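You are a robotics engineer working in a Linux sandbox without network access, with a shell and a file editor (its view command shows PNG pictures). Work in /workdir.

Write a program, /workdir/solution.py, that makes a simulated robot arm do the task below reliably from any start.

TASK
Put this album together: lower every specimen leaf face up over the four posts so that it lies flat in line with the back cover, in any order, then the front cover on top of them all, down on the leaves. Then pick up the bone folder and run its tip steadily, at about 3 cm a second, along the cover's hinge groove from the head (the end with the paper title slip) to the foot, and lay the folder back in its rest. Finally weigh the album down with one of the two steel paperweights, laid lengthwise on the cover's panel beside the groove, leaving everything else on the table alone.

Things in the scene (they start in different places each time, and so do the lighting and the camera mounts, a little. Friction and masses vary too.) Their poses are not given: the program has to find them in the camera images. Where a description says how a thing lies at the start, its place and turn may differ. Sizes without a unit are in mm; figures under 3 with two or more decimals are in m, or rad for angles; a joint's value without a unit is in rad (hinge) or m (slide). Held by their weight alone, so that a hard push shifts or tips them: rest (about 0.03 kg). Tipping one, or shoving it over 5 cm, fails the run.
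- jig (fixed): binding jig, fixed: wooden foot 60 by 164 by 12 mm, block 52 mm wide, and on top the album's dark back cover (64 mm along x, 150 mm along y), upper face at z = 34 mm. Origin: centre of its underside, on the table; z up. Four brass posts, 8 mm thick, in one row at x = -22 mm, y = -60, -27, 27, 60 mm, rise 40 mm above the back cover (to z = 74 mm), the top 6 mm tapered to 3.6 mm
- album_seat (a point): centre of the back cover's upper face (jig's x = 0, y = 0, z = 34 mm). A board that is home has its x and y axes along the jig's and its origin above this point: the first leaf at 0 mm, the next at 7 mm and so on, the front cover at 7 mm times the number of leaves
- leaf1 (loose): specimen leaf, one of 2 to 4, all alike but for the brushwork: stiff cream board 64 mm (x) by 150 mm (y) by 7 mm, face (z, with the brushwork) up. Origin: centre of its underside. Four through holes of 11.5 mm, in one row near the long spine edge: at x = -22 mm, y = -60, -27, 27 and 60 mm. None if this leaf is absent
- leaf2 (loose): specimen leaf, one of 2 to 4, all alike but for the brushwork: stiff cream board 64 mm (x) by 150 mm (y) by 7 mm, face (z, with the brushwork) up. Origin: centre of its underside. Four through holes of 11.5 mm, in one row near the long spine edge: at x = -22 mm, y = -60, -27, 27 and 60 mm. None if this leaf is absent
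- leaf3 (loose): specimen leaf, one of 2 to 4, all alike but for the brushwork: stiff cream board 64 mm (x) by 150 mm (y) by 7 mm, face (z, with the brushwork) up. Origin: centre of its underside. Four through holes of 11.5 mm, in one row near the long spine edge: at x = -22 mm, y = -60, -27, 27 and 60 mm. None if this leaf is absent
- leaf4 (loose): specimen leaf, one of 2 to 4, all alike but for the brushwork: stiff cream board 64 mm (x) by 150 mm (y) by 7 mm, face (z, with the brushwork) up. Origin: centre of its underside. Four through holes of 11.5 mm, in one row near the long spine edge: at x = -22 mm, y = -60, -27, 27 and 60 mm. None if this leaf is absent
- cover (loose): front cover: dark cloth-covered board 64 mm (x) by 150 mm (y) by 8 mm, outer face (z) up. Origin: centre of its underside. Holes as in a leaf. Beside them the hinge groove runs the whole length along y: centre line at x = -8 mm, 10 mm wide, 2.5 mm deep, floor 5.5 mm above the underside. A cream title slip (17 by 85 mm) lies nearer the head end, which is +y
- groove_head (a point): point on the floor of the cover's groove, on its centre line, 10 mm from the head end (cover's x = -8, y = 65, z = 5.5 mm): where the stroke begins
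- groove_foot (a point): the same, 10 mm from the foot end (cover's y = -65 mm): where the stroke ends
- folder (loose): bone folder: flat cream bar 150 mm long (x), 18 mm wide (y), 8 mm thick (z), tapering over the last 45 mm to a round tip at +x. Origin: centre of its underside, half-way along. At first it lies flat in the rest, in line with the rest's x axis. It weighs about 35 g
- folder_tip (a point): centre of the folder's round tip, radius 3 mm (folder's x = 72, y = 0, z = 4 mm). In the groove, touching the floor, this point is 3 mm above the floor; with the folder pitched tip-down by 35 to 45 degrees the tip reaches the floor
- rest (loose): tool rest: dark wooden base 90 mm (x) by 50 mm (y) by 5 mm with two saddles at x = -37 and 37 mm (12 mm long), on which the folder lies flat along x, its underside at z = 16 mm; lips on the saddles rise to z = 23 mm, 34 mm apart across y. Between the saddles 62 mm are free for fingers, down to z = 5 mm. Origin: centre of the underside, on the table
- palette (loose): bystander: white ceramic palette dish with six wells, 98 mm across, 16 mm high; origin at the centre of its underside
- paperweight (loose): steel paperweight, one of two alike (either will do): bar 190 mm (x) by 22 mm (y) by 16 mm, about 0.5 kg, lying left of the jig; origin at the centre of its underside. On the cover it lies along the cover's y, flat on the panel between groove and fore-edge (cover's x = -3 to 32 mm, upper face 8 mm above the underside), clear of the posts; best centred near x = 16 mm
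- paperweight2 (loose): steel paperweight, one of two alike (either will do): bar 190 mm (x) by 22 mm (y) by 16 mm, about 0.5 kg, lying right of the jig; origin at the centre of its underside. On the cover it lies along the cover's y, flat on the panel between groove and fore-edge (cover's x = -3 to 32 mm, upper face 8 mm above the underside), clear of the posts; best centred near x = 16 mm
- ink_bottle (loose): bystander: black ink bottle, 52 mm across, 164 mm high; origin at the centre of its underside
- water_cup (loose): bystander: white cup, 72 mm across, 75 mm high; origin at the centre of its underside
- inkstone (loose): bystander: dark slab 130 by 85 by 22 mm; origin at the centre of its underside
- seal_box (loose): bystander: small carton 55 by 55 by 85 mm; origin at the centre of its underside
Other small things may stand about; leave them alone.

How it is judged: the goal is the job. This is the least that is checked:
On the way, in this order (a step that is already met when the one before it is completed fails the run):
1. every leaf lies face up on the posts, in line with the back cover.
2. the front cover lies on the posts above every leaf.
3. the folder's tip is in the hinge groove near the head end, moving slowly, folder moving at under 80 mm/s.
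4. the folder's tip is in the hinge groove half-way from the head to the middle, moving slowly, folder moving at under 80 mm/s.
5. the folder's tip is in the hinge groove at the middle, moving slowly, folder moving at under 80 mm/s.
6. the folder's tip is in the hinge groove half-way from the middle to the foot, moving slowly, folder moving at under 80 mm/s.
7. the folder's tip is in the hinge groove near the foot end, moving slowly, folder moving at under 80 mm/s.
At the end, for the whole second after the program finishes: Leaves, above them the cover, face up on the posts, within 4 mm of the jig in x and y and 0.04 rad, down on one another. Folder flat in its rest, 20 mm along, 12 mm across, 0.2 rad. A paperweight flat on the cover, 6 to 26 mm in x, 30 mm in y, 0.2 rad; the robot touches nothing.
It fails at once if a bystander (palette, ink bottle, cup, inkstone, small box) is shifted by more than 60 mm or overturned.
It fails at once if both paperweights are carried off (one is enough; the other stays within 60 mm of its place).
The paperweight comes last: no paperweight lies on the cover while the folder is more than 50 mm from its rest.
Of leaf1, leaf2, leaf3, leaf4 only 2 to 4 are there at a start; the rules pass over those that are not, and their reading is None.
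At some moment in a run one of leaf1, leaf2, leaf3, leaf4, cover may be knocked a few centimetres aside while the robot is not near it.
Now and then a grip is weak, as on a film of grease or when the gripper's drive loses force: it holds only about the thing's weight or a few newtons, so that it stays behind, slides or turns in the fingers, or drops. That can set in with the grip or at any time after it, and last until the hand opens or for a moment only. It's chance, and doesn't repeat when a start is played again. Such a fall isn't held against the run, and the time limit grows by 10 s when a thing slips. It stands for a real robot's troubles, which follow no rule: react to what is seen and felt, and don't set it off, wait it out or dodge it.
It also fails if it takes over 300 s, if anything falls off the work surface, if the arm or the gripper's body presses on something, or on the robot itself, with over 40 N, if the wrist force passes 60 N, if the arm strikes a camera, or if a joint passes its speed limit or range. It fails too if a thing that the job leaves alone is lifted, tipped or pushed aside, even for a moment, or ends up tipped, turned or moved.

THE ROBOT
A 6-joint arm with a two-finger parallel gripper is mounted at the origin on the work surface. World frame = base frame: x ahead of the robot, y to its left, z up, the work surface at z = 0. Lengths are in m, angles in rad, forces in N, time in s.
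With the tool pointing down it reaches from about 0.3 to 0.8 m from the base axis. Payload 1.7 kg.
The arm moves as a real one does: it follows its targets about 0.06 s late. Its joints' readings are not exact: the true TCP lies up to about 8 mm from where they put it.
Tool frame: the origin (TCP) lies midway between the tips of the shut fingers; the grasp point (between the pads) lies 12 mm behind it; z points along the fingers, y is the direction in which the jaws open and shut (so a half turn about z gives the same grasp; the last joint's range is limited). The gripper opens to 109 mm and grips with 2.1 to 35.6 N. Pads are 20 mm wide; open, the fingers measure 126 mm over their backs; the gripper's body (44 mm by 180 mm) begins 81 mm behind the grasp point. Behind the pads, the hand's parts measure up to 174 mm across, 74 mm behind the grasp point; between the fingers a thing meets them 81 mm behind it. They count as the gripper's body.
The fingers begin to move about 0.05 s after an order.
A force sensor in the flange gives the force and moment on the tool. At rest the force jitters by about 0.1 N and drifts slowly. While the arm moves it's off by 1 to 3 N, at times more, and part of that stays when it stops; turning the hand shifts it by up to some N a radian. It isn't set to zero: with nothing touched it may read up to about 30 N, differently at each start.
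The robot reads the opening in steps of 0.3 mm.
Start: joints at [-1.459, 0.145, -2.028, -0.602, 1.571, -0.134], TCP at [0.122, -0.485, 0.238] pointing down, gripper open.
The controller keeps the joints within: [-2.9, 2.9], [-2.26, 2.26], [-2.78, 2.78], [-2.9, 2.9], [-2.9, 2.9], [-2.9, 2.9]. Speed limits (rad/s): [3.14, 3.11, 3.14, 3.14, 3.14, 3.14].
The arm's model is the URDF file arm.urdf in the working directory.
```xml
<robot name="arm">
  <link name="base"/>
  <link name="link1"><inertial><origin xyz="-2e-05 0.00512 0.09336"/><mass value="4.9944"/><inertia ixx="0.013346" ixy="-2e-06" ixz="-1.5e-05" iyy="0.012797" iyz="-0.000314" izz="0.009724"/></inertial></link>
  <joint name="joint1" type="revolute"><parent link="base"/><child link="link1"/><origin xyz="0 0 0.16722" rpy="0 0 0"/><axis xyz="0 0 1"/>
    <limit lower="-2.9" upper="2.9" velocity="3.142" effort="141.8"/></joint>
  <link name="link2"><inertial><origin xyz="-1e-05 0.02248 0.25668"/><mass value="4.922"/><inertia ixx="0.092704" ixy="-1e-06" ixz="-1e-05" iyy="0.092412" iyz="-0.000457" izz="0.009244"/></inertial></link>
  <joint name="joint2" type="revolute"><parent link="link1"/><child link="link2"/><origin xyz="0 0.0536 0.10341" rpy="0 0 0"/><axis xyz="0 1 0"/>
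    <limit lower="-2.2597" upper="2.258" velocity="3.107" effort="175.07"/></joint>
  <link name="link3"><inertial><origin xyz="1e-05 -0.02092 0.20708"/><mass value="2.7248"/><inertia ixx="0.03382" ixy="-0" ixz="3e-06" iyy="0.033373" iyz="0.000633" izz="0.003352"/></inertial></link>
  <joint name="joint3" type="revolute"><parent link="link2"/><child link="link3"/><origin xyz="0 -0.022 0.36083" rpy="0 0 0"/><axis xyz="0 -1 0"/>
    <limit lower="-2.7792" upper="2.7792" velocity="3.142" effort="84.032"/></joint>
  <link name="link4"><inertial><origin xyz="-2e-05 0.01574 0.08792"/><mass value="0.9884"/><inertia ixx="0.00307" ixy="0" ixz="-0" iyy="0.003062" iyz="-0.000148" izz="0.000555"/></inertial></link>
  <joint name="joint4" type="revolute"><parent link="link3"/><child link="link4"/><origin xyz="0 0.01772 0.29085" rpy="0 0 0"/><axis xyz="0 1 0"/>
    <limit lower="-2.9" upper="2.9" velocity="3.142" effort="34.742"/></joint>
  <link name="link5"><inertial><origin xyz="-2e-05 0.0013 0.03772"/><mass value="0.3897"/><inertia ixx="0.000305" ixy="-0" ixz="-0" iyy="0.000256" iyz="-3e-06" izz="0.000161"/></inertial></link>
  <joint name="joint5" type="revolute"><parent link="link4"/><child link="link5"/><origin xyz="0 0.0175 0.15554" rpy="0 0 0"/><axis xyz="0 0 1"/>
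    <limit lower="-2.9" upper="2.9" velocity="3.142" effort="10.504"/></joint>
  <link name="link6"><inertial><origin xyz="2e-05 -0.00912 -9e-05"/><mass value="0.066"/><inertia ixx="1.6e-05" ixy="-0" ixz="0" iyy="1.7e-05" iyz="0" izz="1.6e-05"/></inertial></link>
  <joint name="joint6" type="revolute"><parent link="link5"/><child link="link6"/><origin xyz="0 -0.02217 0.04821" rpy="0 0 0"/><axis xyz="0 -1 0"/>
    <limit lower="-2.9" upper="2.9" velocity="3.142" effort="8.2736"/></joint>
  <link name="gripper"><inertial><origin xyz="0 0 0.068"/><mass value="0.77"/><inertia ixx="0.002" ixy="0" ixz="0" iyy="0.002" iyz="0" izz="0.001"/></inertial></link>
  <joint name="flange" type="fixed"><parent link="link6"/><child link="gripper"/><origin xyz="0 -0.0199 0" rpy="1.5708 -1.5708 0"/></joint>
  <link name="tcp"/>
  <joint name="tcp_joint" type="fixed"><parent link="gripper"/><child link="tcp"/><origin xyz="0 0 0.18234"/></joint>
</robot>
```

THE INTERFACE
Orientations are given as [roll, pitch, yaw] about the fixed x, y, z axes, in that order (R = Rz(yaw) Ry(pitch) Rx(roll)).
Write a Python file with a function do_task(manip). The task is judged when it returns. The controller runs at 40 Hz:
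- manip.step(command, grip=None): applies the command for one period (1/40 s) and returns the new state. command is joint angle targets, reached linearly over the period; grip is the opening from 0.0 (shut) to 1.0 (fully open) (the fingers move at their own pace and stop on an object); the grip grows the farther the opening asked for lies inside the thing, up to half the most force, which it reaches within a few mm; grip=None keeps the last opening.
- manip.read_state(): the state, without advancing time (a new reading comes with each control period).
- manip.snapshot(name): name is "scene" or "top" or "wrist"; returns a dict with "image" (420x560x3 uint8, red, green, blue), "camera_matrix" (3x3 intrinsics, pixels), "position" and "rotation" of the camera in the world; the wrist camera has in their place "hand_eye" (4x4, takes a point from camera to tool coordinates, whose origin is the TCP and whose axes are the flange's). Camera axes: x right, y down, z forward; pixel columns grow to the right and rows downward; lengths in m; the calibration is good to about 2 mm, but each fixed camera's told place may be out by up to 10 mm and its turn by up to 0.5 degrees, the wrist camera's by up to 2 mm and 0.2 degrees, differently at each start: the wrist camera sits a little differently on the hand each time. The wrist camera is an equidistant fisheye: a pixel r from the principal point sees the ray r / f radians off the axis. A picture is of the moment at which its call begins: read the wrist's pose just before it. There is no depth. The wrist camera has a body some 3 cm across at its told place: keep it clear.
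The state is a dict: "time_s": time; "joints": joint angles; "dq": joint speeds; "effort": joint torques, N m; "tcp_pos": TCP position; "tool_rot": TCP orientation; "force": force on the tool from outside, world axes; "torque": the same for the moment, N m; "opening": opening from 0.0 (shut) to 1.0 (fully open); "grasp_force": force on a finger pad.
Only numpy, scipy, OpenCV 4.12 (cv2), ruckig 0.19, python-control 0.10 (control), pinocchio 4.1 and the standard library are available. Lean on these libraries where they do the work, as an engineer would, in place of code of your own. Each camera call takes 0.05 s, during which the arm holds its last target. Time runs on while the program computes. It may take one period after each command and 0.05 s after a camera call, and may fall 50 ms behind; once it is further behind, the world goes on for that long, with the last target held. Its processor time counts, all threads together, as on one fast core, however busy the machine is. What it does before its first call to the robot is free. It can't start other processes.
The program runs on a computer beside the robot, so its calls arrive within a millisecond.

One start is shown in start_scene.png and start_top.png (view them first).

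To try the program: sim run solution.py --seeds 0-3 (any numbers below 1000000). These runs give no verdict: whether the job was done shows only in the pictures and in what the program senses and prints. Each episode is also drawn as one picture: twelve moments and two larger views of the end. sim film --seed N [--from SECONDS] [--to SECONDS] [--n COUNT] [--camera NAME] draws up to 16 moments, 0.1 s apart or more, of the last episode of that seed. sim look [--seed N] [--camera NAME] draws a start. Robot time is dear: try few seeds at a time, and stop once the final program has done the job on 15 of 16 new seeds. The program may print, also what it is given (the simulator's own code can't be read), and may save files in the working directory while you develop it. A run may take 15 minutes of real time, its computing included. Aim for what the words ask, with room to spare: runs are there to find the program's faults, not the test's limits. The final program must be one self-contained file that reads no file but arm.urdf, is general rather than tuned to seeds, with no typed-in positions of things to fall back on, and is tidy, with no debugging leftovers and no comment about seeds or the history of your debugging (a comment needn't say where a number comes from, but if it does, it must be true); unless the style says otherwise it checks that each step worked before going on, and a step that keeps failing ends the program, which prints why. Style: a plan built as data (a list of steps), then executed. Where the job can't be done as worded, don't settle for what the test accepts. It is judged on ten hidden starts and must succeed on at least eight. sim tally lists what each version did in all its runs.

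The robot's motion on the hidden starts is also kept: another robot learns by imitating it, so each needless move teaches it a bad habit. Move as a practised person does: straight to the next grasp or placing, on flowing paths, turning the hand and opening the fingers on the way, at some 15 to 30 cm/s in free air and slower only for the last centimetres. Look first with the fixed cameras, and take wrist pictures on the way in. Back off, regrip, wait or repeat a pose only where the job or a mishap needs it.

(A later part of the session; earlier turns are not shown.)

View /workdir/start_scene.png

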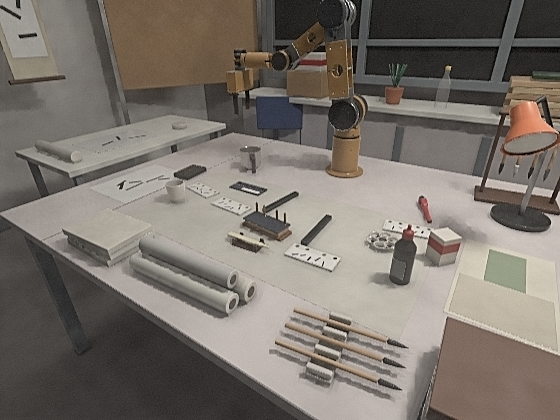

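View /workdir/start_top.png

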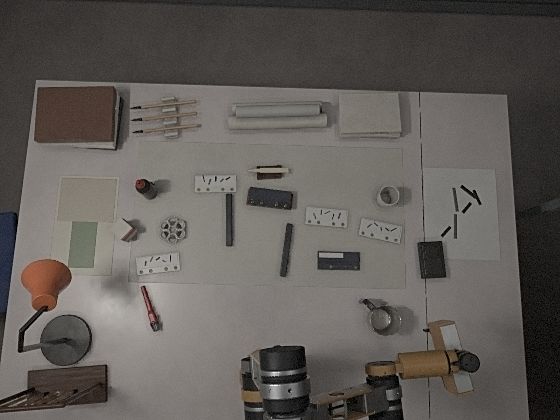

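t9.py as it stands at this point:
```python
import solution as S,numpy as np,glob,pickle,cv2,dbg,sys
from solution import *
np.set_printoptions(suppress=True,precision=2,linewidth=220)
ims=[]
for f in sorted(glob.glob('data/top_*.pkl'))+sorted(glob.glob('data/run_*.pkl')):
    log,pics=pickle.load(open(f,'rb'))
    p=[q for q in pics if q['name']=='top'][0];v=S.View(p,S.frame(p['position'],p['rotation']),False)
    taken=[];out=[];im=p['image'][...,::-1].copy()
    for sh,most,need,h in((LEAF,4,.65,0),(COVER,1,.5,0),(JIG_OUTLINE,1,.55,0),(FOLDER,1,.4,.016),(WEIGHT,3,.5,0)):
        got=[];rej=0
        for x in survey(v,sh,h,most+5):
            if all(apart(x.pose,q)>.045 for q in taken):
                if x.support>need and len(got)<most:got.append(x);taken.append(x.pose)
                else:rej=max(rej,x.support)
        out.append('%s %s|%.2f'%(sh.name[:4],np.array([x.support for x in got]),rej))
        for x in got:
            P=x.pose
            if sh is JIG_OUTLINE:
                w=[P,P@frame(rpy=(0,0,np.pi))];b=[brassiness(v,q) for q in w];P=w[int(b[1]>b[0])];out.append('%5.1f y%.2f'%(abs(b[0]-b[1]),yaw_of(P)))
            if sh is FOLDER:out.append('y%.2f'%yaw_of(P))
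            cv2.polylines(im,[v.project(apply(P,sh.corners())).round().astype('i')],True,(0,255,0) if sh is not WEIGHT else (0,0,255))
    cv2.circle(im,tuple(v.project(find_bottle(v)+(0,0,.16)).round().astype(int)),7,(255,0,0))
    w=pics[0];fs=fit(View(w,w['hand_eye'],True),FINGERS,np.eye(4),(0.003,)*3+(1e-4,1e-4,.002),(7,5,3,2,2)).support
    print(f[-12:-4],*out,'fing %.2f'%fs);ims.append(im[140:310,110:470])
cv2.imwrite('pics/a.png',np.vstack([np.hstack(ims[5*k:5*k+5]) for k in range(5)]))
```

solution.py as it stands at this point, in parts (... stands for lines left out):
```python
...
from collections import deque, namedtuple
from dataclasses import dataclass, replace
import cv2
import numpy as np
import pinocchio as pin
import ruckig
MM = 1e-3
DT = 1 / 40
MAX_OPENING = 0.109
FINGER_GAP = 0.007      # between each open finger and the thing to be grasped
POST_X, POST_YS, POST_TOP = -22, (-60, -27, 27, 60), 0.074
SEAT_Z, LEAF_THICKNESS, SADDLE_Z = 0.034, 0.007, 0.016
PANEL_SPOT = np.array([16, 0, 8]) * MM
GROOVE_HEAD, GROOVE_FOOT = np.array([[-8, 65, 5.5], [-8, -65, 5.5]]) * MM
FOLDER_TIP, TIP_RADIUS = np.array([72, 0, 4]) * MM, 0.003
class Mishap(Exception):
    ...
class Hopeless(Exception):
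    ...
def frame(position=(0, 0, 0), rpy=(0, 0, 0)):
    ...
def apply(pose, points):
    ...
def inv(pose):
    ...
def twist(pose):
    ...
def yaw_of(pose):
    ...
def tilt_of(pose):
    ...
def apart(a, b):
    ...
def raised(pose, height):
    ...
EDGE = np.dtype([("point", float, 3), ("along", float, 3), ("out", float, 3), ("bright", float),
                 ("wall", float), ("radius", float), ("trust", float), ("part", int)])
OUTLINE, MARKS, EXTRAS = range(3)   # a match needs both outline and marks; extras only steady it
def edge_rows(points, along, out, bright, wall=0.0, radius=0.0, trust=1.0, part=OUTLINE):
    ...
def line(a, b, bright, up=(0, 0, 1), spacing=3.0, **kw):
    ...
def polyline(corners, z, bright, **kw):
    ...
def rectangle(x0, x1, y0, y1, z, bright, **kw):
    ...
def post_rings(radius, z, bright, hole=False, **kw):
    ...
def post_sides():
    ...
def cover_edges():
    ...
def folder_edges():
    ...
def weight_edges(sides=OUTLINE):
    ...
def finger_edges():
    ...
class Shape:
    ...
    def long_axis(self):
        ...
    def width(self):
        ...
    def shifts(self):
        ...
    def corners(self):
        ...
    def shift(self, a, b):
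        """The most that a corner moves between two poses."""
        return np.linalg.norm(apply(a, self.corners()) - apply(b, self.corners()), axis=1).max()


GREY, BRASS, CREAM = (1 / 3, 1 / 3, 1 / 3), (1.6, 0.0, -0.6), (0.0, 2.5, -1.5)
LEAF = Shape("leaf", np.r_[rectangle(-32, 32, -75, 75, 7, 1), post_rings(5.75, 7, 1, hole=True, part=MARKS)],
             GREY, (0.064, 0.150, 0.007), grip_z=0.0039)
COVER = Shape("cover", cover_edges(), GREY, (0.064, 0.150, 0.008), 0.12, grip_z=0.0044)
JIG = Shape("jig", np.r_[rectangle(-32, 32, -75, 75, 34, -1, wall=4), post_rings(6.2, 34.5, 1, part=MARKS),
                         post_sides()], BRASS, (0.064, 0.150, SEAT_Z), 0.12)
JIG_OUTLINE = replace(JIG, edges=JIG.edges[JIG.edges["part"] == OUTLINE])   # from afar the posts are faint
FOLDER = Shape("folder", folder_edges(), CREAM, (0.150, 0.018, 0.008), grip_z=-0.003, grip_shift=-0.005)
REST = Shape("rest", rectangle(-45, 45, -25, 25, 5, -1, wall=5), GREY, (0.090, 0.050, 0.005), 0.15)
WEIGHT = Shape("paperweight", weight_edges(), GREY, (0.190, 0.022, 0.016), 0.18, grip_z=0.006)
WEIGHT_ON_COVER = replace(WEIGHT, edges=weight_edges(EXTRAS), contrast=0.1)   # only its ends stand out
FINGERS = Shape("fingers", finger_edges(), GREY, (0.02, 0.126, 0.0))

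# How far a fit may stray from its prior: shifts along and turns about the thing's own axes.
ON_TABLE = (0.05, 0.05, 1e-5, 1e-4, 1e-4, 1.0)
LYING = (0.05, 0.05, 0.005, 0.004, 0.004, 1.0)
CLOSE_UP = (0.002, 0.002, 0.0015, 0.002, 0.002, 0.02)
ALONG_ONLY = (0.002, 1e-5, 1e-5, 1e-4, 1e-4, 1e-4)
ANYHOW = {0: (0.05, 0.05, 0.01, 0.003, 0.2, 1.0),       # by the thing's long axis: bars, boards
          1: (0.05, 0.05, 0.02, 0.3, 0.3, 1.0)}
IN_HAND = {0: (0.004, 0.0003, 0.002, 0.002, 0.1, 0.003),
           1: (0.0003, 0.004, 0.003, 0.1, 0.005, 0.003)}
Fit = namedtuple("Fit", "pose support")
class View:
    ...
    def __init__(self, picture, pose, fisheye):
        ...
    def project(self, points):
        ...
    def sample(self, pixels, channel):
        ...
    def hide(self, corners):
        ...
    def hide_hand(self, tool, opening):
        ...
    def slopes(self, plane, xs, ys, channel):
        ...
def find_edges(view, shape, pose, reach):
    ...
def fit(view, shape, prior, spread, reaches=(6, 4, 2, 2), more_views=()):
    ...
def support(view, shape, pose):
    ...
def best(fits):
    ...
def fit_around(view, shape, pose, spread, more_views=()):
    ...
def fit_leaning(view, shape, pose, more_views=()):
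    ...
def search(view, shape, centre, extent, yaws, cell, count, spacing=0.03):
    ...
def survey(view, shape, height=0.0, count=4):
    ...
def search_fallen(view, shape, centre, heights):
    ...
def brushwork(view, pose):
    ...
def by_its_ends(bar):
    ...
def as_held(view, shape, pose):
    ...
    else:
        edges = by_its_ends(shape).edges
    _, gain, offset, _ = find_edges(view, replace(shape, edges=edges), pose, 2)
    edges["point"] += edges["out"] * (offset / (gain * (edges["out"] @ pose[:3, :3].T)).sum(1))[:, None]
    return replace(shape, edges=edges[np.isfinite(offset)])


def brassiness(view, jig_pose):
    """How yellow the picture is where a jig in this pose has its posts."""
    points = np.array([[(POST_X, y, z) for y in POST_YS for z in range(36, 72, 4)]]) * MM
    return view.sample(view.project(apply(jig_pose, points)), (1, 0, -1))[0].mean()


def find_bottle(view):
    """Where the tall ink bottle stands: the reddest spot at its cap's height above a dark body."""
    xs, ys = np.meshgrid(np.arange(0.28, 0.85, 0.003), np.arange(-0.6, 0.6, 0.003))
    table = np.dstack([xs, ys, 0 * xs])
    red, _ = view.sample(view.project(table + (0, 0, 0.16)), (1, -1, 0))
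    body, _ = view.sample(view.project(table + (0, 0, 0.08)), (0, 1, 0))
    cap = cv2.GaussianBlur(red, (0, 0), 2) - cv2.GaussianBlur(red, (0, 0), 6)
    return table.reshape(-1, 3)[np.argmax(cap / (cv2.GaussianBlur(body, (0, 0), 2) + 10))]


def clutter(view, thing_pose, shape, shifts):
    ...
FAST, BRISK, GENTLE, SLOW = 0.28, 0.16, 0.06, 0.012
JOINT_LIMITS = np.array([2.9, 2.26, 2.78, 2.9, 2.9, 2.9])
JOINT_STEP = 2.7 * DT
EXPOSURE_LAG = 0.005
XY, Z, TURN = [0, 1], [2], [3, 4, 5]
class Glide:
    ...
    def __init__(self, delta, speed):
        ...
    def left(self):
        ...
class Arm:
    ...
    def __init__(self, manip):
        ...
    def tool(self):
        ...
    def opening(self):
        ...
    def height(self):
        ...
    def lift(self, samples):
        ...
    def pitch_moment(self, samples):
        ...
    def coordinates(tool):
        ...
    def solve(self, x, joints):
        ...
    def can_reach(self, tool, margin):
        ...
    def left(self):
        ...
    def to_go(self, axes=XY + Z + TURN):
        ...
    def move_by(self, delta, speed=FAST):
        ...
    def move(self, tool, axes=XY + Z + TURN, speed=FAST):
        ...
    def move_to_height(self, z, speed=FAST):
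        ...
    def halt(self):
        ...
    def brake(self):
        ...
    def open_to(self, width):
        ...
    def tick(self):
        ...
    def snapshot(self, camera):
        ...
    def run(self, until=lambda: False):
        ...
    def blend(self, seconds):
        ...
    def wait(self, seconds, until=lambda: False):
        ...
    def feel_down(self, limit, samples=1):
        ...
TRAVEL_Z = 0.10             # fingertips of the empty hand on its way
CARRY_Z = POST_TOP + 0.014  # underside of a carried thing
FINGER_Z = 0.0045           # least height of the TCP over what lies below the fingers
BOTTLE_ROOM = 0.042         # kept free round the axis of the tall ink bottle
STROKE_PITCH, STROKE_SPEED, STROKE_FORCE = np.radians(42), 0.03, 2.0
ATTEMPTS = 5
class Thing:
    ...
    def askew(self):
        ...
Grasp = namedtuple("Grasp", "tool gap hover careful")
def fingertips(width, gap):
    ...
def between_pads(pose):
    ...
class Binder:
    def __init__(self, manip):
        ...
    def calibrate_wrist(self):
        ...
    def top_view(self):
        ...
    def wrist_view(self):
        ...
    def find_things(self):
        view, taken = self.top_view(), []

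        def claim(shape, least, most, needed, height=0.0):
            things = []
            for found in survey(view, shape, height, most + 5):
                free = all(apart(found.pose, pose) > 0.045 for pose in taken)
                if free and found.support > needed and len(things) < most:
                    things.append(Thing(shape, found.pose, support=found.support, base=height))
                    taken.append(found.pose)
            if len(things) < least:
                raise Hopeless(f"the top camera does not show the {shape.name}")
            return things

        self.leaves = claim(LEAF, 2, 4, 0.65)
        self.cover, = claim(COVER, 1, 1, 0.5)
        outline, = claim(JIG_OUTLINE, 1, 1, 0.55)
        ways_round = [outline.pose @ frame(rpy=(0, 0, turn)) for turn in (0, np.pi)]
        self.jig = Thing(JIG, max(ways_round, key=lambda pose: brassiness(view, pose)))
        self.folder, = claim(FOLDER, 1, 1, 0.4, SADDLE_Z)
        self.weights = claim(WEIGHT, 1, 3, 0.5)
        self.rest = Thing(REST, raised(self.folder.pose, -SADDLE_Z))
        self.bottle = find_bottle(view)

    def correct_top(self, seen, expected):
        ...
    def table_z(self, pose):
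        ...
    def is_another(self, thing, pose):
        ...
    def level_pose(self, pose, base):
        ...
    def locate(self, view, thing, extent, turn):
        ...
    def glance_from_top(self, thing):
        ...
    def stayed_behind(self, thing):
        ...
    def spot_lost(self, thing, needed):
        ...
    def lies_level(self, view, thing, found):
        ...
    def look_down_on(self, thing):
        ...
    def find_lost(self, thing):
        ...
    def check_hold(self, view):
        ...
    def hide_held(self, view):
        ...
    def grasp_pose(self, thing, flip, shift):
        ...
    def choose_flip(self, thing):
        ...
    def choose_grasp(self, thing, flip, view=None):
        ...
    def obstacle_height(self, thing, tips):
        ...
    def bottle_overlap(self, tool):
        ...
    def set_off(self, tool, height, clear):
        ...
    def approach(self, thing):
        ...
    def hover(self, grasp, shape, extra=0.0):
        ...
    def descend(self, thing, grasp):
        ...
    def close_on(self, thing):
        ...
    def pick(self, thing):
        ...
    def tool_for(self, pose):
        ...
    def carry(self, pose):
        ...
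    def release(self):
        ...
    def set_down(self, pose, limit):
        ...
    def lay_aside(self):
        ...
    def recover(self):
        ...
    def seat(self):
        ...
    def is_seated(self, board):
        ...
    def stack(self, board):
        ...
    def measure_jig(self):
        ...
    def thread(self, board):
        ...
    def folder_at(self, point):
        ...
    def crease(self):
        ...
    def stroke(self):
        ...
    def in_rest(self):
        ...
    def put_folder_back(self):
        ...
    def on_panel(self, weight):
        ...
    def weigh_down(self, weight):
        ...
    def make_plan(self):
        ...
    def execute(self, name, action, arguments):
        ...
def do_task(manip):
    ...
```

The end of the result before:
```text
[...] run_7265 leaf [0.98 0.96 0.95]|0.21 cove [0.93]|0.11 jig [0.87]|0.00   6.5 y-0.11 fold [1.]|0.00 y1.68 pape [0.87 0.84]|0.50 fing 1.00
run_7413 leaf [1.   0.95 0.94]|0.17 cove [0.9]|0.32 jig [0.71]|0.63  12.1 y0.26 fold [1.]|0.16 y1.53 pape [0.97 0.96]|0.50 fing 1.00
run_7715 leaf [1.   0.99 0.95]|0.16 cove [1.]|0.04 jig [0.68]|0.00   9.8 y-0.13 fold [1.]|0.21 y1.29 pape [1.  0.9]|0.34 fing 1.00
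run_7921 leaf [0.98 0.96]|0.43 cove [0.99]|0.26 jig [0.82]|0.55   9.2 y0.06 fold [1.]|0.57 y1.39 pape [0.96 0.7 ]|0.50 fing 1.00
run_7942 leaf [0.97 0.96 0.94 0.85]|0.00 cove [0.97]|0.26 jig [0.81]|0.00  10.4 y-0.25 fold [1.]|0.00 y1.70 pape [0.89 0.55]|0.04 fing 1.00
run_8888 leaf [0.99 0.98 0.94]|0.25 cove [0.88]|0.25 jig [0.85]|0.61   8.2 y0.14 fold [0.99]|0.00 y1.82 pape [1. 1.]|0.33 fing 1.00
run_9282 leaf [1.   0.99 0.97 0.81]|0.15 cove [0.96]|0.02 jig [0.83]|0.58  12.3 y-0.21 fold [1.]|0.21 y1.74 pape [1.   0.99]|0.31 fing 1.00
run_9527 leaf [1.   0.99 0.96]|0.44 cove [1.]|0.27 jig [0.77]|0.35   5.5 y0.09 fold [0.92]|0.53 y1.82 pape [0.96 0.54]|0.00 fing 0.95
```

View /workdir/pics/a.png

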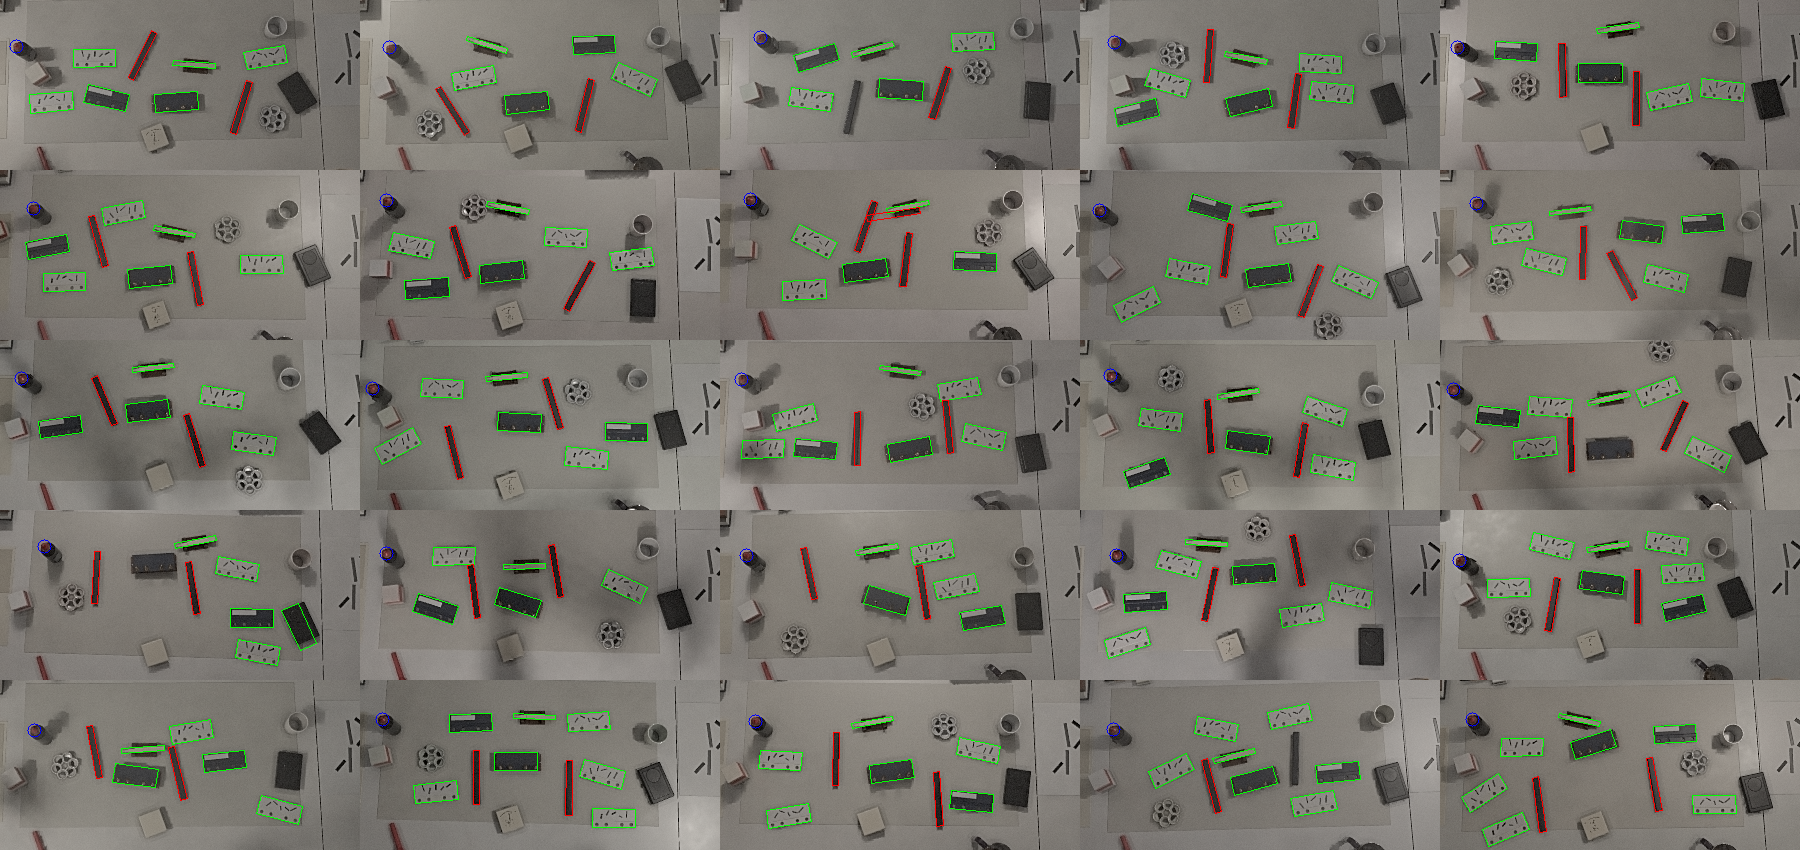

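```bash
cd /workdir && python3 - <<'E'
for fn in ('solution.py','solution_prints.py'):
    s=open(fn).read()
    def r(a,b):
        global s
        assert s.count(a)==1,(a,s.count(a))
        s=s.replace(a,b)
    def rr(a,b,new):
        global s
        i=s.index(a);j=s.index(b,i);s=s[:i]+new+s[j:]
    r('''JIG_OUTLINE = replace(JIG, edges=JIG.edges[JIG.edges["part"] == OUTLINE])   # from afar the posts are faint
''','')
    rr('def brassiness(','def find_bottle(','''def find_jig(view, taken):
    """The jig's pose in a top picture. From afar the posts show by their colour more than their edges."""
    outline = replace(JIG, edges=JIG.edges[JIG.edges["part"] == OUTLINE])
    feet = np.array([[(x, y, z) for y in POST_YS for z in (36, 42, 48, 54)] for x in (POST_X, POST_X + 20)]) * MM

    def brass(pose):
        on_posts, on_board = view.sample(view.project(apply(pose, feet)), (1, 0, -1))[0].mean(1)
        return on_posts - on_board

    poses = [found.pose for found in survey(view, JIG, count=6) if support(view, outline, found.pose) > 0.35
             and all(apart(found.pose, pose) > 0.045 for pose in taken)]
    if not poses or max(map(brass, poses)) < 2:
        raise Hopeless("the top camera does not show the jig")
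    return max(poses, key=brass)


''')
    rr("        outline, = claim(JIG_OUTLINE","        self.folder, = claim(",'''        self.jig = Thing(JIG, find_jig(view, taken))
        taken.append(self.jig.pose)
''')
    r("survey(view, shape, height, most + 5)","survey(view, shape, height, most + 3)")
    r("claim(LEAF, 2, 4, 0.65)","claim(LEAF, 2, 4, 0.7)")
    open(fn,'w').write(s)
E
cat > t9.py <<'E'
import solution as S,numpy as np,glob,pickle,cv2,dbg,sys
from solution import *
np.set_printoptions(suppress=True,precision=2,linewidth=220)
ims=[]
outline = replace(JIG, edges=JIG.edges[JIG.edges["part"] == OUTLINE])
feet = np.array([[(x, y, z) for y in POST_YS for z in (36, 42, 48, 54)] for x in (POST_X, POST_X + 20)]) * MM
for f in sorted(glob.glob('data/top_*.pkl'))+sorted(glob.glob('data/run_*.pkl')):
    log,pics=pickle.load(open(f,'rb'))
    p=[q for q in pics if q['name']=='top'][0];v=S.View(p,S.frame(p['position'],p['rotation']),False)
    b=Binder.__new__(Binder);b.top_view=lambda:v;b.find_things();im=p['image'][...,::-1].copy()
    c=[(round(float(-np.diff(v.sample(v.project(apply(x.pose,feet)),(1,0,-1))[0].mean(1))[0]),1),round(float(support(v,outline,x.pose)),2),int(apart(x.pose,b.jig.pose)*1e3)) for x in survey(v,JIG,count=6) if apart(x.pose,b.cover.pose)>.045]
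    print(f[-12:-4],len(b.leaves),'%.2f'%yaw_of(b.jig.pose),sorted(c)[::-1])
    for t in (*b.leaves,b.cover,b.jig,b.folder,*b.weights):cv2.polylines(im,[v.project(apply(t.pose,t.shape.corners())).round().astype('i')],True,(0,255,255) if t is b.jig else (0,255,0) if t.shape is not WEIGHT else (0,0,255))
    ims.append(im[140:310,110:470])
cv2.imwrite('pics/a.png',np.vstack([np.hstack(ims[5*k:5*k+5]) for k in range(11)]))
E
python3 t9.py
```

View /workdir/pics/a.png

```text
top_0016 3 0.04 [(13.0, 0.68, 0), (7.5, 0.45, 31), (6.3, 0.58, 30), (1.2, 0.73, 6)]
top_0212 2 0.08 [(11.7, 0.57, 0), (5.9, 0.45, 31), (1.2, 0.61, 8)]
top_0507 2 -0.08 [(14.8, 0.7, 0), (7.9, 0.66, 32), (7.4, 0.46, 87), (1.3, 0.76, 7)]
top_1641 3 0.22 [(12.3, 0.73, 0), (6.8, 0.46, 33), (6.5, 0.56, 31), (1.2, 0.69, 0)]
top_2097 2 -0.00 [(15.2, 0.65, 0), (7.3, 0.34, 32), (4.5, 0.42, 53), (1.6, 0.58, 8)]
top_2438 3 0.12 [(13.6, 0.68, 0), (7.4, 0.53, 33), (6.9, 0.53, 33), (1.1, 0.79, 6)]
top_2986 3 0.13 [(13.0, 0.75, 0), (1.1, 0.81, 7), (0.0, 0.64, 474), (-0.0, 0.56, 496)]
top_3011 2 0.14 [(11.9, 0.76, 0), (6.7, 0.49, 32), (5.8, 0.5, 33), (1.5, 0.78, 8)]
top_3046 4 0.13 [(12.3, 0.74, 0), (6.8, 0.49, 32), (6.7, 0.52, 33), (1.5, 0.77, 9)]
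top_3468 3 -0.15 [(12.3, 0.74, 0), (6.9, 0.57, 32), (0.8, 0.83, 4), (0.2, 0.53, 276)]
top_3951 2 0.12 [(14.4, 0.74, 0), (8.1, 0.57, 33), (7.4, 0.56, 33), (1.0, 0.85, 4)]
top_4202 3 -0.05 [(14.0, 0.65, 0), (6.8, 0.5, 32), (4.7, 0.47, 56), (1.3, 0.72, 7)]
top_4281 4 0.18 [(14.2, 0.75, 0), (9.1, 0.57, 33), (6.7, 0.8, 32), (1.1, 0.85, 6)]
top_4563 3 -0.14 [(13.2, 0.76, 0), (7.4, 0.57, 33), (6.9, 0.56, 33), (1.3, 0.83, 7)]
top_4858 4 0.03 [(12.8, 0.65, 0), (1.4, 0.63, 8), (-0.8, 0.48, 456)]
top_4907 2 0.10 [(13.8, 0.55, 0), (0.3, 0.52, 9), (-0.0, 0.57, 555), (0.0, 0.54, 571)]
top_4939 2 -0.28 [(14.4, 0.77, 0), (8.0, 0.57, 33), (7.2, 0.58, 33), (1.1, 0.85, 3)]
top_5166 2 -0.30 [(5.8, 0.72, 0), (1.4, 0.79, 1), (0.1, 0.51, 498), (-0.1, 0.46, 476)]
top_5881 4 0.06 [(17.2, 0.75, 0), (8.8, 0.56, 33), (1.2, 0.84, 4)]
top_6516 4 -0.14 [(14.9, 0.79, 0), (7.7, 0.51, 32), (7.6, 0.54, 31), (2.1, 0.79, 8)]
top_6901 2 -0.14 [(11.8, 0.8, 0), (6.7, 0.53, 32), (5.6, 0.36, 85), (0.9, 0.79, 1)]
top_7970 4 0.02 [(13.2, 0.75, 0), (7.2, 0.65, 33), (6.3, 0.5, 86), (1.6, 0.82, 7)]
top_9255 3 0.15 [(15.2, 0.73, 0), (8.1, 0.58, 31), (1.7, 0.82, 6), (0.3, 0.53, 457)]
top_9413 4 0.24 [(11.3, 0.82, 0), (6.4, 0.62, 32), (6.1, 0.49, 87), (1.1, 0.8, 9)]
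top_9691 4 0.28 [(15.1, 0.65, 0), (8.2, 0.42, 32), (7.1, 0.48, 33), (1.6, 0.69, 9)]
run_0474 3 -0.15 [(13.9, 0.8, 0), (7.6, 0.56, 33), (7.3, 0.62, 33), (1.2, 0.83, 8)]
run_1694 4 -0.07 [(11.2, 0.89, 0), (0.8, 0.89, 2)]
run_1944 4 -0.30 [(17.7, 0.8, 0), (9.8, 0.56, 33), (9.5, 0.49, 33), (0.9, 0.79, 11)]
run_2415 3 0.05 [(14.7, 0.66, 0), (8.1, 0.5, 33), (1.8, 0.76, 7)]
run_2537 3 -0.22 [(16.9, 0.76, 0), (8.7, 0.57, 32), (7.8, 0.38, 86), (1.6, 0.82, 7)]
run_2959 3 0.01 [(15.5, 0.49, 0), (8.4, 0.35, 33), (7.9, 0.39, 33), (0.7, 0.49, 3)]
run_2986 3 -0.19 [(16.4, 0.67, 0), (8.8, 0.49, 32), (7.5, 0.58, 29), (1.4, 0.82, 7)]
run_3678 2 -0.03 [(15.7, 0.87, 0), (8.8, 0.61, 32), (1.2, 0.87, 1)]
run_3821 3 -0.26 [(13.6, 0.63, 0), (6.9, 0.46, 32), (1.4, 0.73, 5), (0.4, 0.23, 573)]
run_3860 4 0.21 [(14.1, 0.53, 0), (0.8, 0.56, 9), (0.3, 0.47, 389)]
run_4320 3 -0.27 [(11.4, 0.65, 0), (5.8, 0.45, 32), (1.3, 0.65, 3), (0.0, 0.32, 454)]
run_5295 2 0.01 [(12.0, 0.57, 0), (0.7, 0.49, 10), (0.2, 0.49, 590), (-0.2, 0.46, 567)]
run_5297 3 -0.08 [(14.0, 0.62, 0), (7.1, 0.39, 33), (1.2, 0.63, 9), (0.7, 0.4, 464)]
run_5319 4 -0.15 [(14.3, 0.72, 0), (7.7, 0.54, 33), (1.8, 0.81, 7), (0.4, 0.56, 612)]
run_5361 2 -0.25 [(11.0, 0.73, 0), (0.1, 0.47, 579), (-0.1, 0.49, 599)]
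run_5803 4 -0.25 [(14.4, 0.75, 0), (8.9, 0.56, 33), (6.0, 0.51, 54), (1.2, 0.85, 5)]
run_6092 4 -0.15 [(15.7, 0.66, 0), (8.5, 0.55, 32), (8.3, 0.5, 33), (1.3, 0.77, 4)]
run_6176 4 -0.26 [(15.1, 0.8, 0), (7.4, 0.58, 33), (1.6, 0.85, 5)]
run_6427 4 0.08 [(19.3, 0.52, 0), (0.3, 0.77, 5), (-0.9, 0.54, 378)]
run_6653 4 0.27 [(9.0, 0.73, 0), (5.2, 0.53, 33), (4.1, 0.54, 34), (0.6, 0.79, 5)]
run_6772 3 -0.24 [(19.6, 0.77, 0), (10.7, 0.73, 33), (10.6, 0.58, 33), (1.9, 0.82, 7)]
run_6827 4 0.16 [(13.4, 0.83, 0), (7.3, 0.58, 33), (7.1, 0.58, 33), (1.2, 0.73, 3)]
run_7165 3 0.17 [(16.4, 0.85, 0), (9.1, 0.68, 33), (3.9, 0.53, 56), (2.3, 0.85, 8)]
run_7265 3 -0.10 [(14.1, 0.86, 0), (8.2, 0.67, 33), (2.1, 0.87, 11), (1.2, 0.66, 20)]
run_7413 3 0.27 [(17.8, 0.62, 0), (9.4, 0.45, 32), (1.4, 0.7, 5), (-0.1, 0.65, 491)]
run_7715 3 -0.13 [(17.0, 0.72, 0), (8.8, 0.46, 33), (6.8, 0.4, 86), (1.9, 0.69, 8)]
run_7921 2 0.06 [(13.6, 0.75, 0), (7.7, 0.56, 33), (6.8, 0.58, 31), (1.2, 0.82, 6)]
run_7942 4 -0.26 [(17.0, 0.81, 0), (8.8, 0.55, 34), (1.6, 0.81, 7)]
run_8888 3 0.14 [(12.5, 0.81, 0), (3.3, 0.5, 54), (1.0, 0.85, 6), (0.5, 0.61, 61)]
run_9282 4 -0.21 [(15.3, 0.85, 0), (8.3, 0.56, 33), (1.1, 0.83, 2), (0.7, 0.56, 522)]
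run_9527 3 0.09 [(10.0, 0.8, 0), (4.8, 0.52, 32), (1.3, 0.77, 7)]
```

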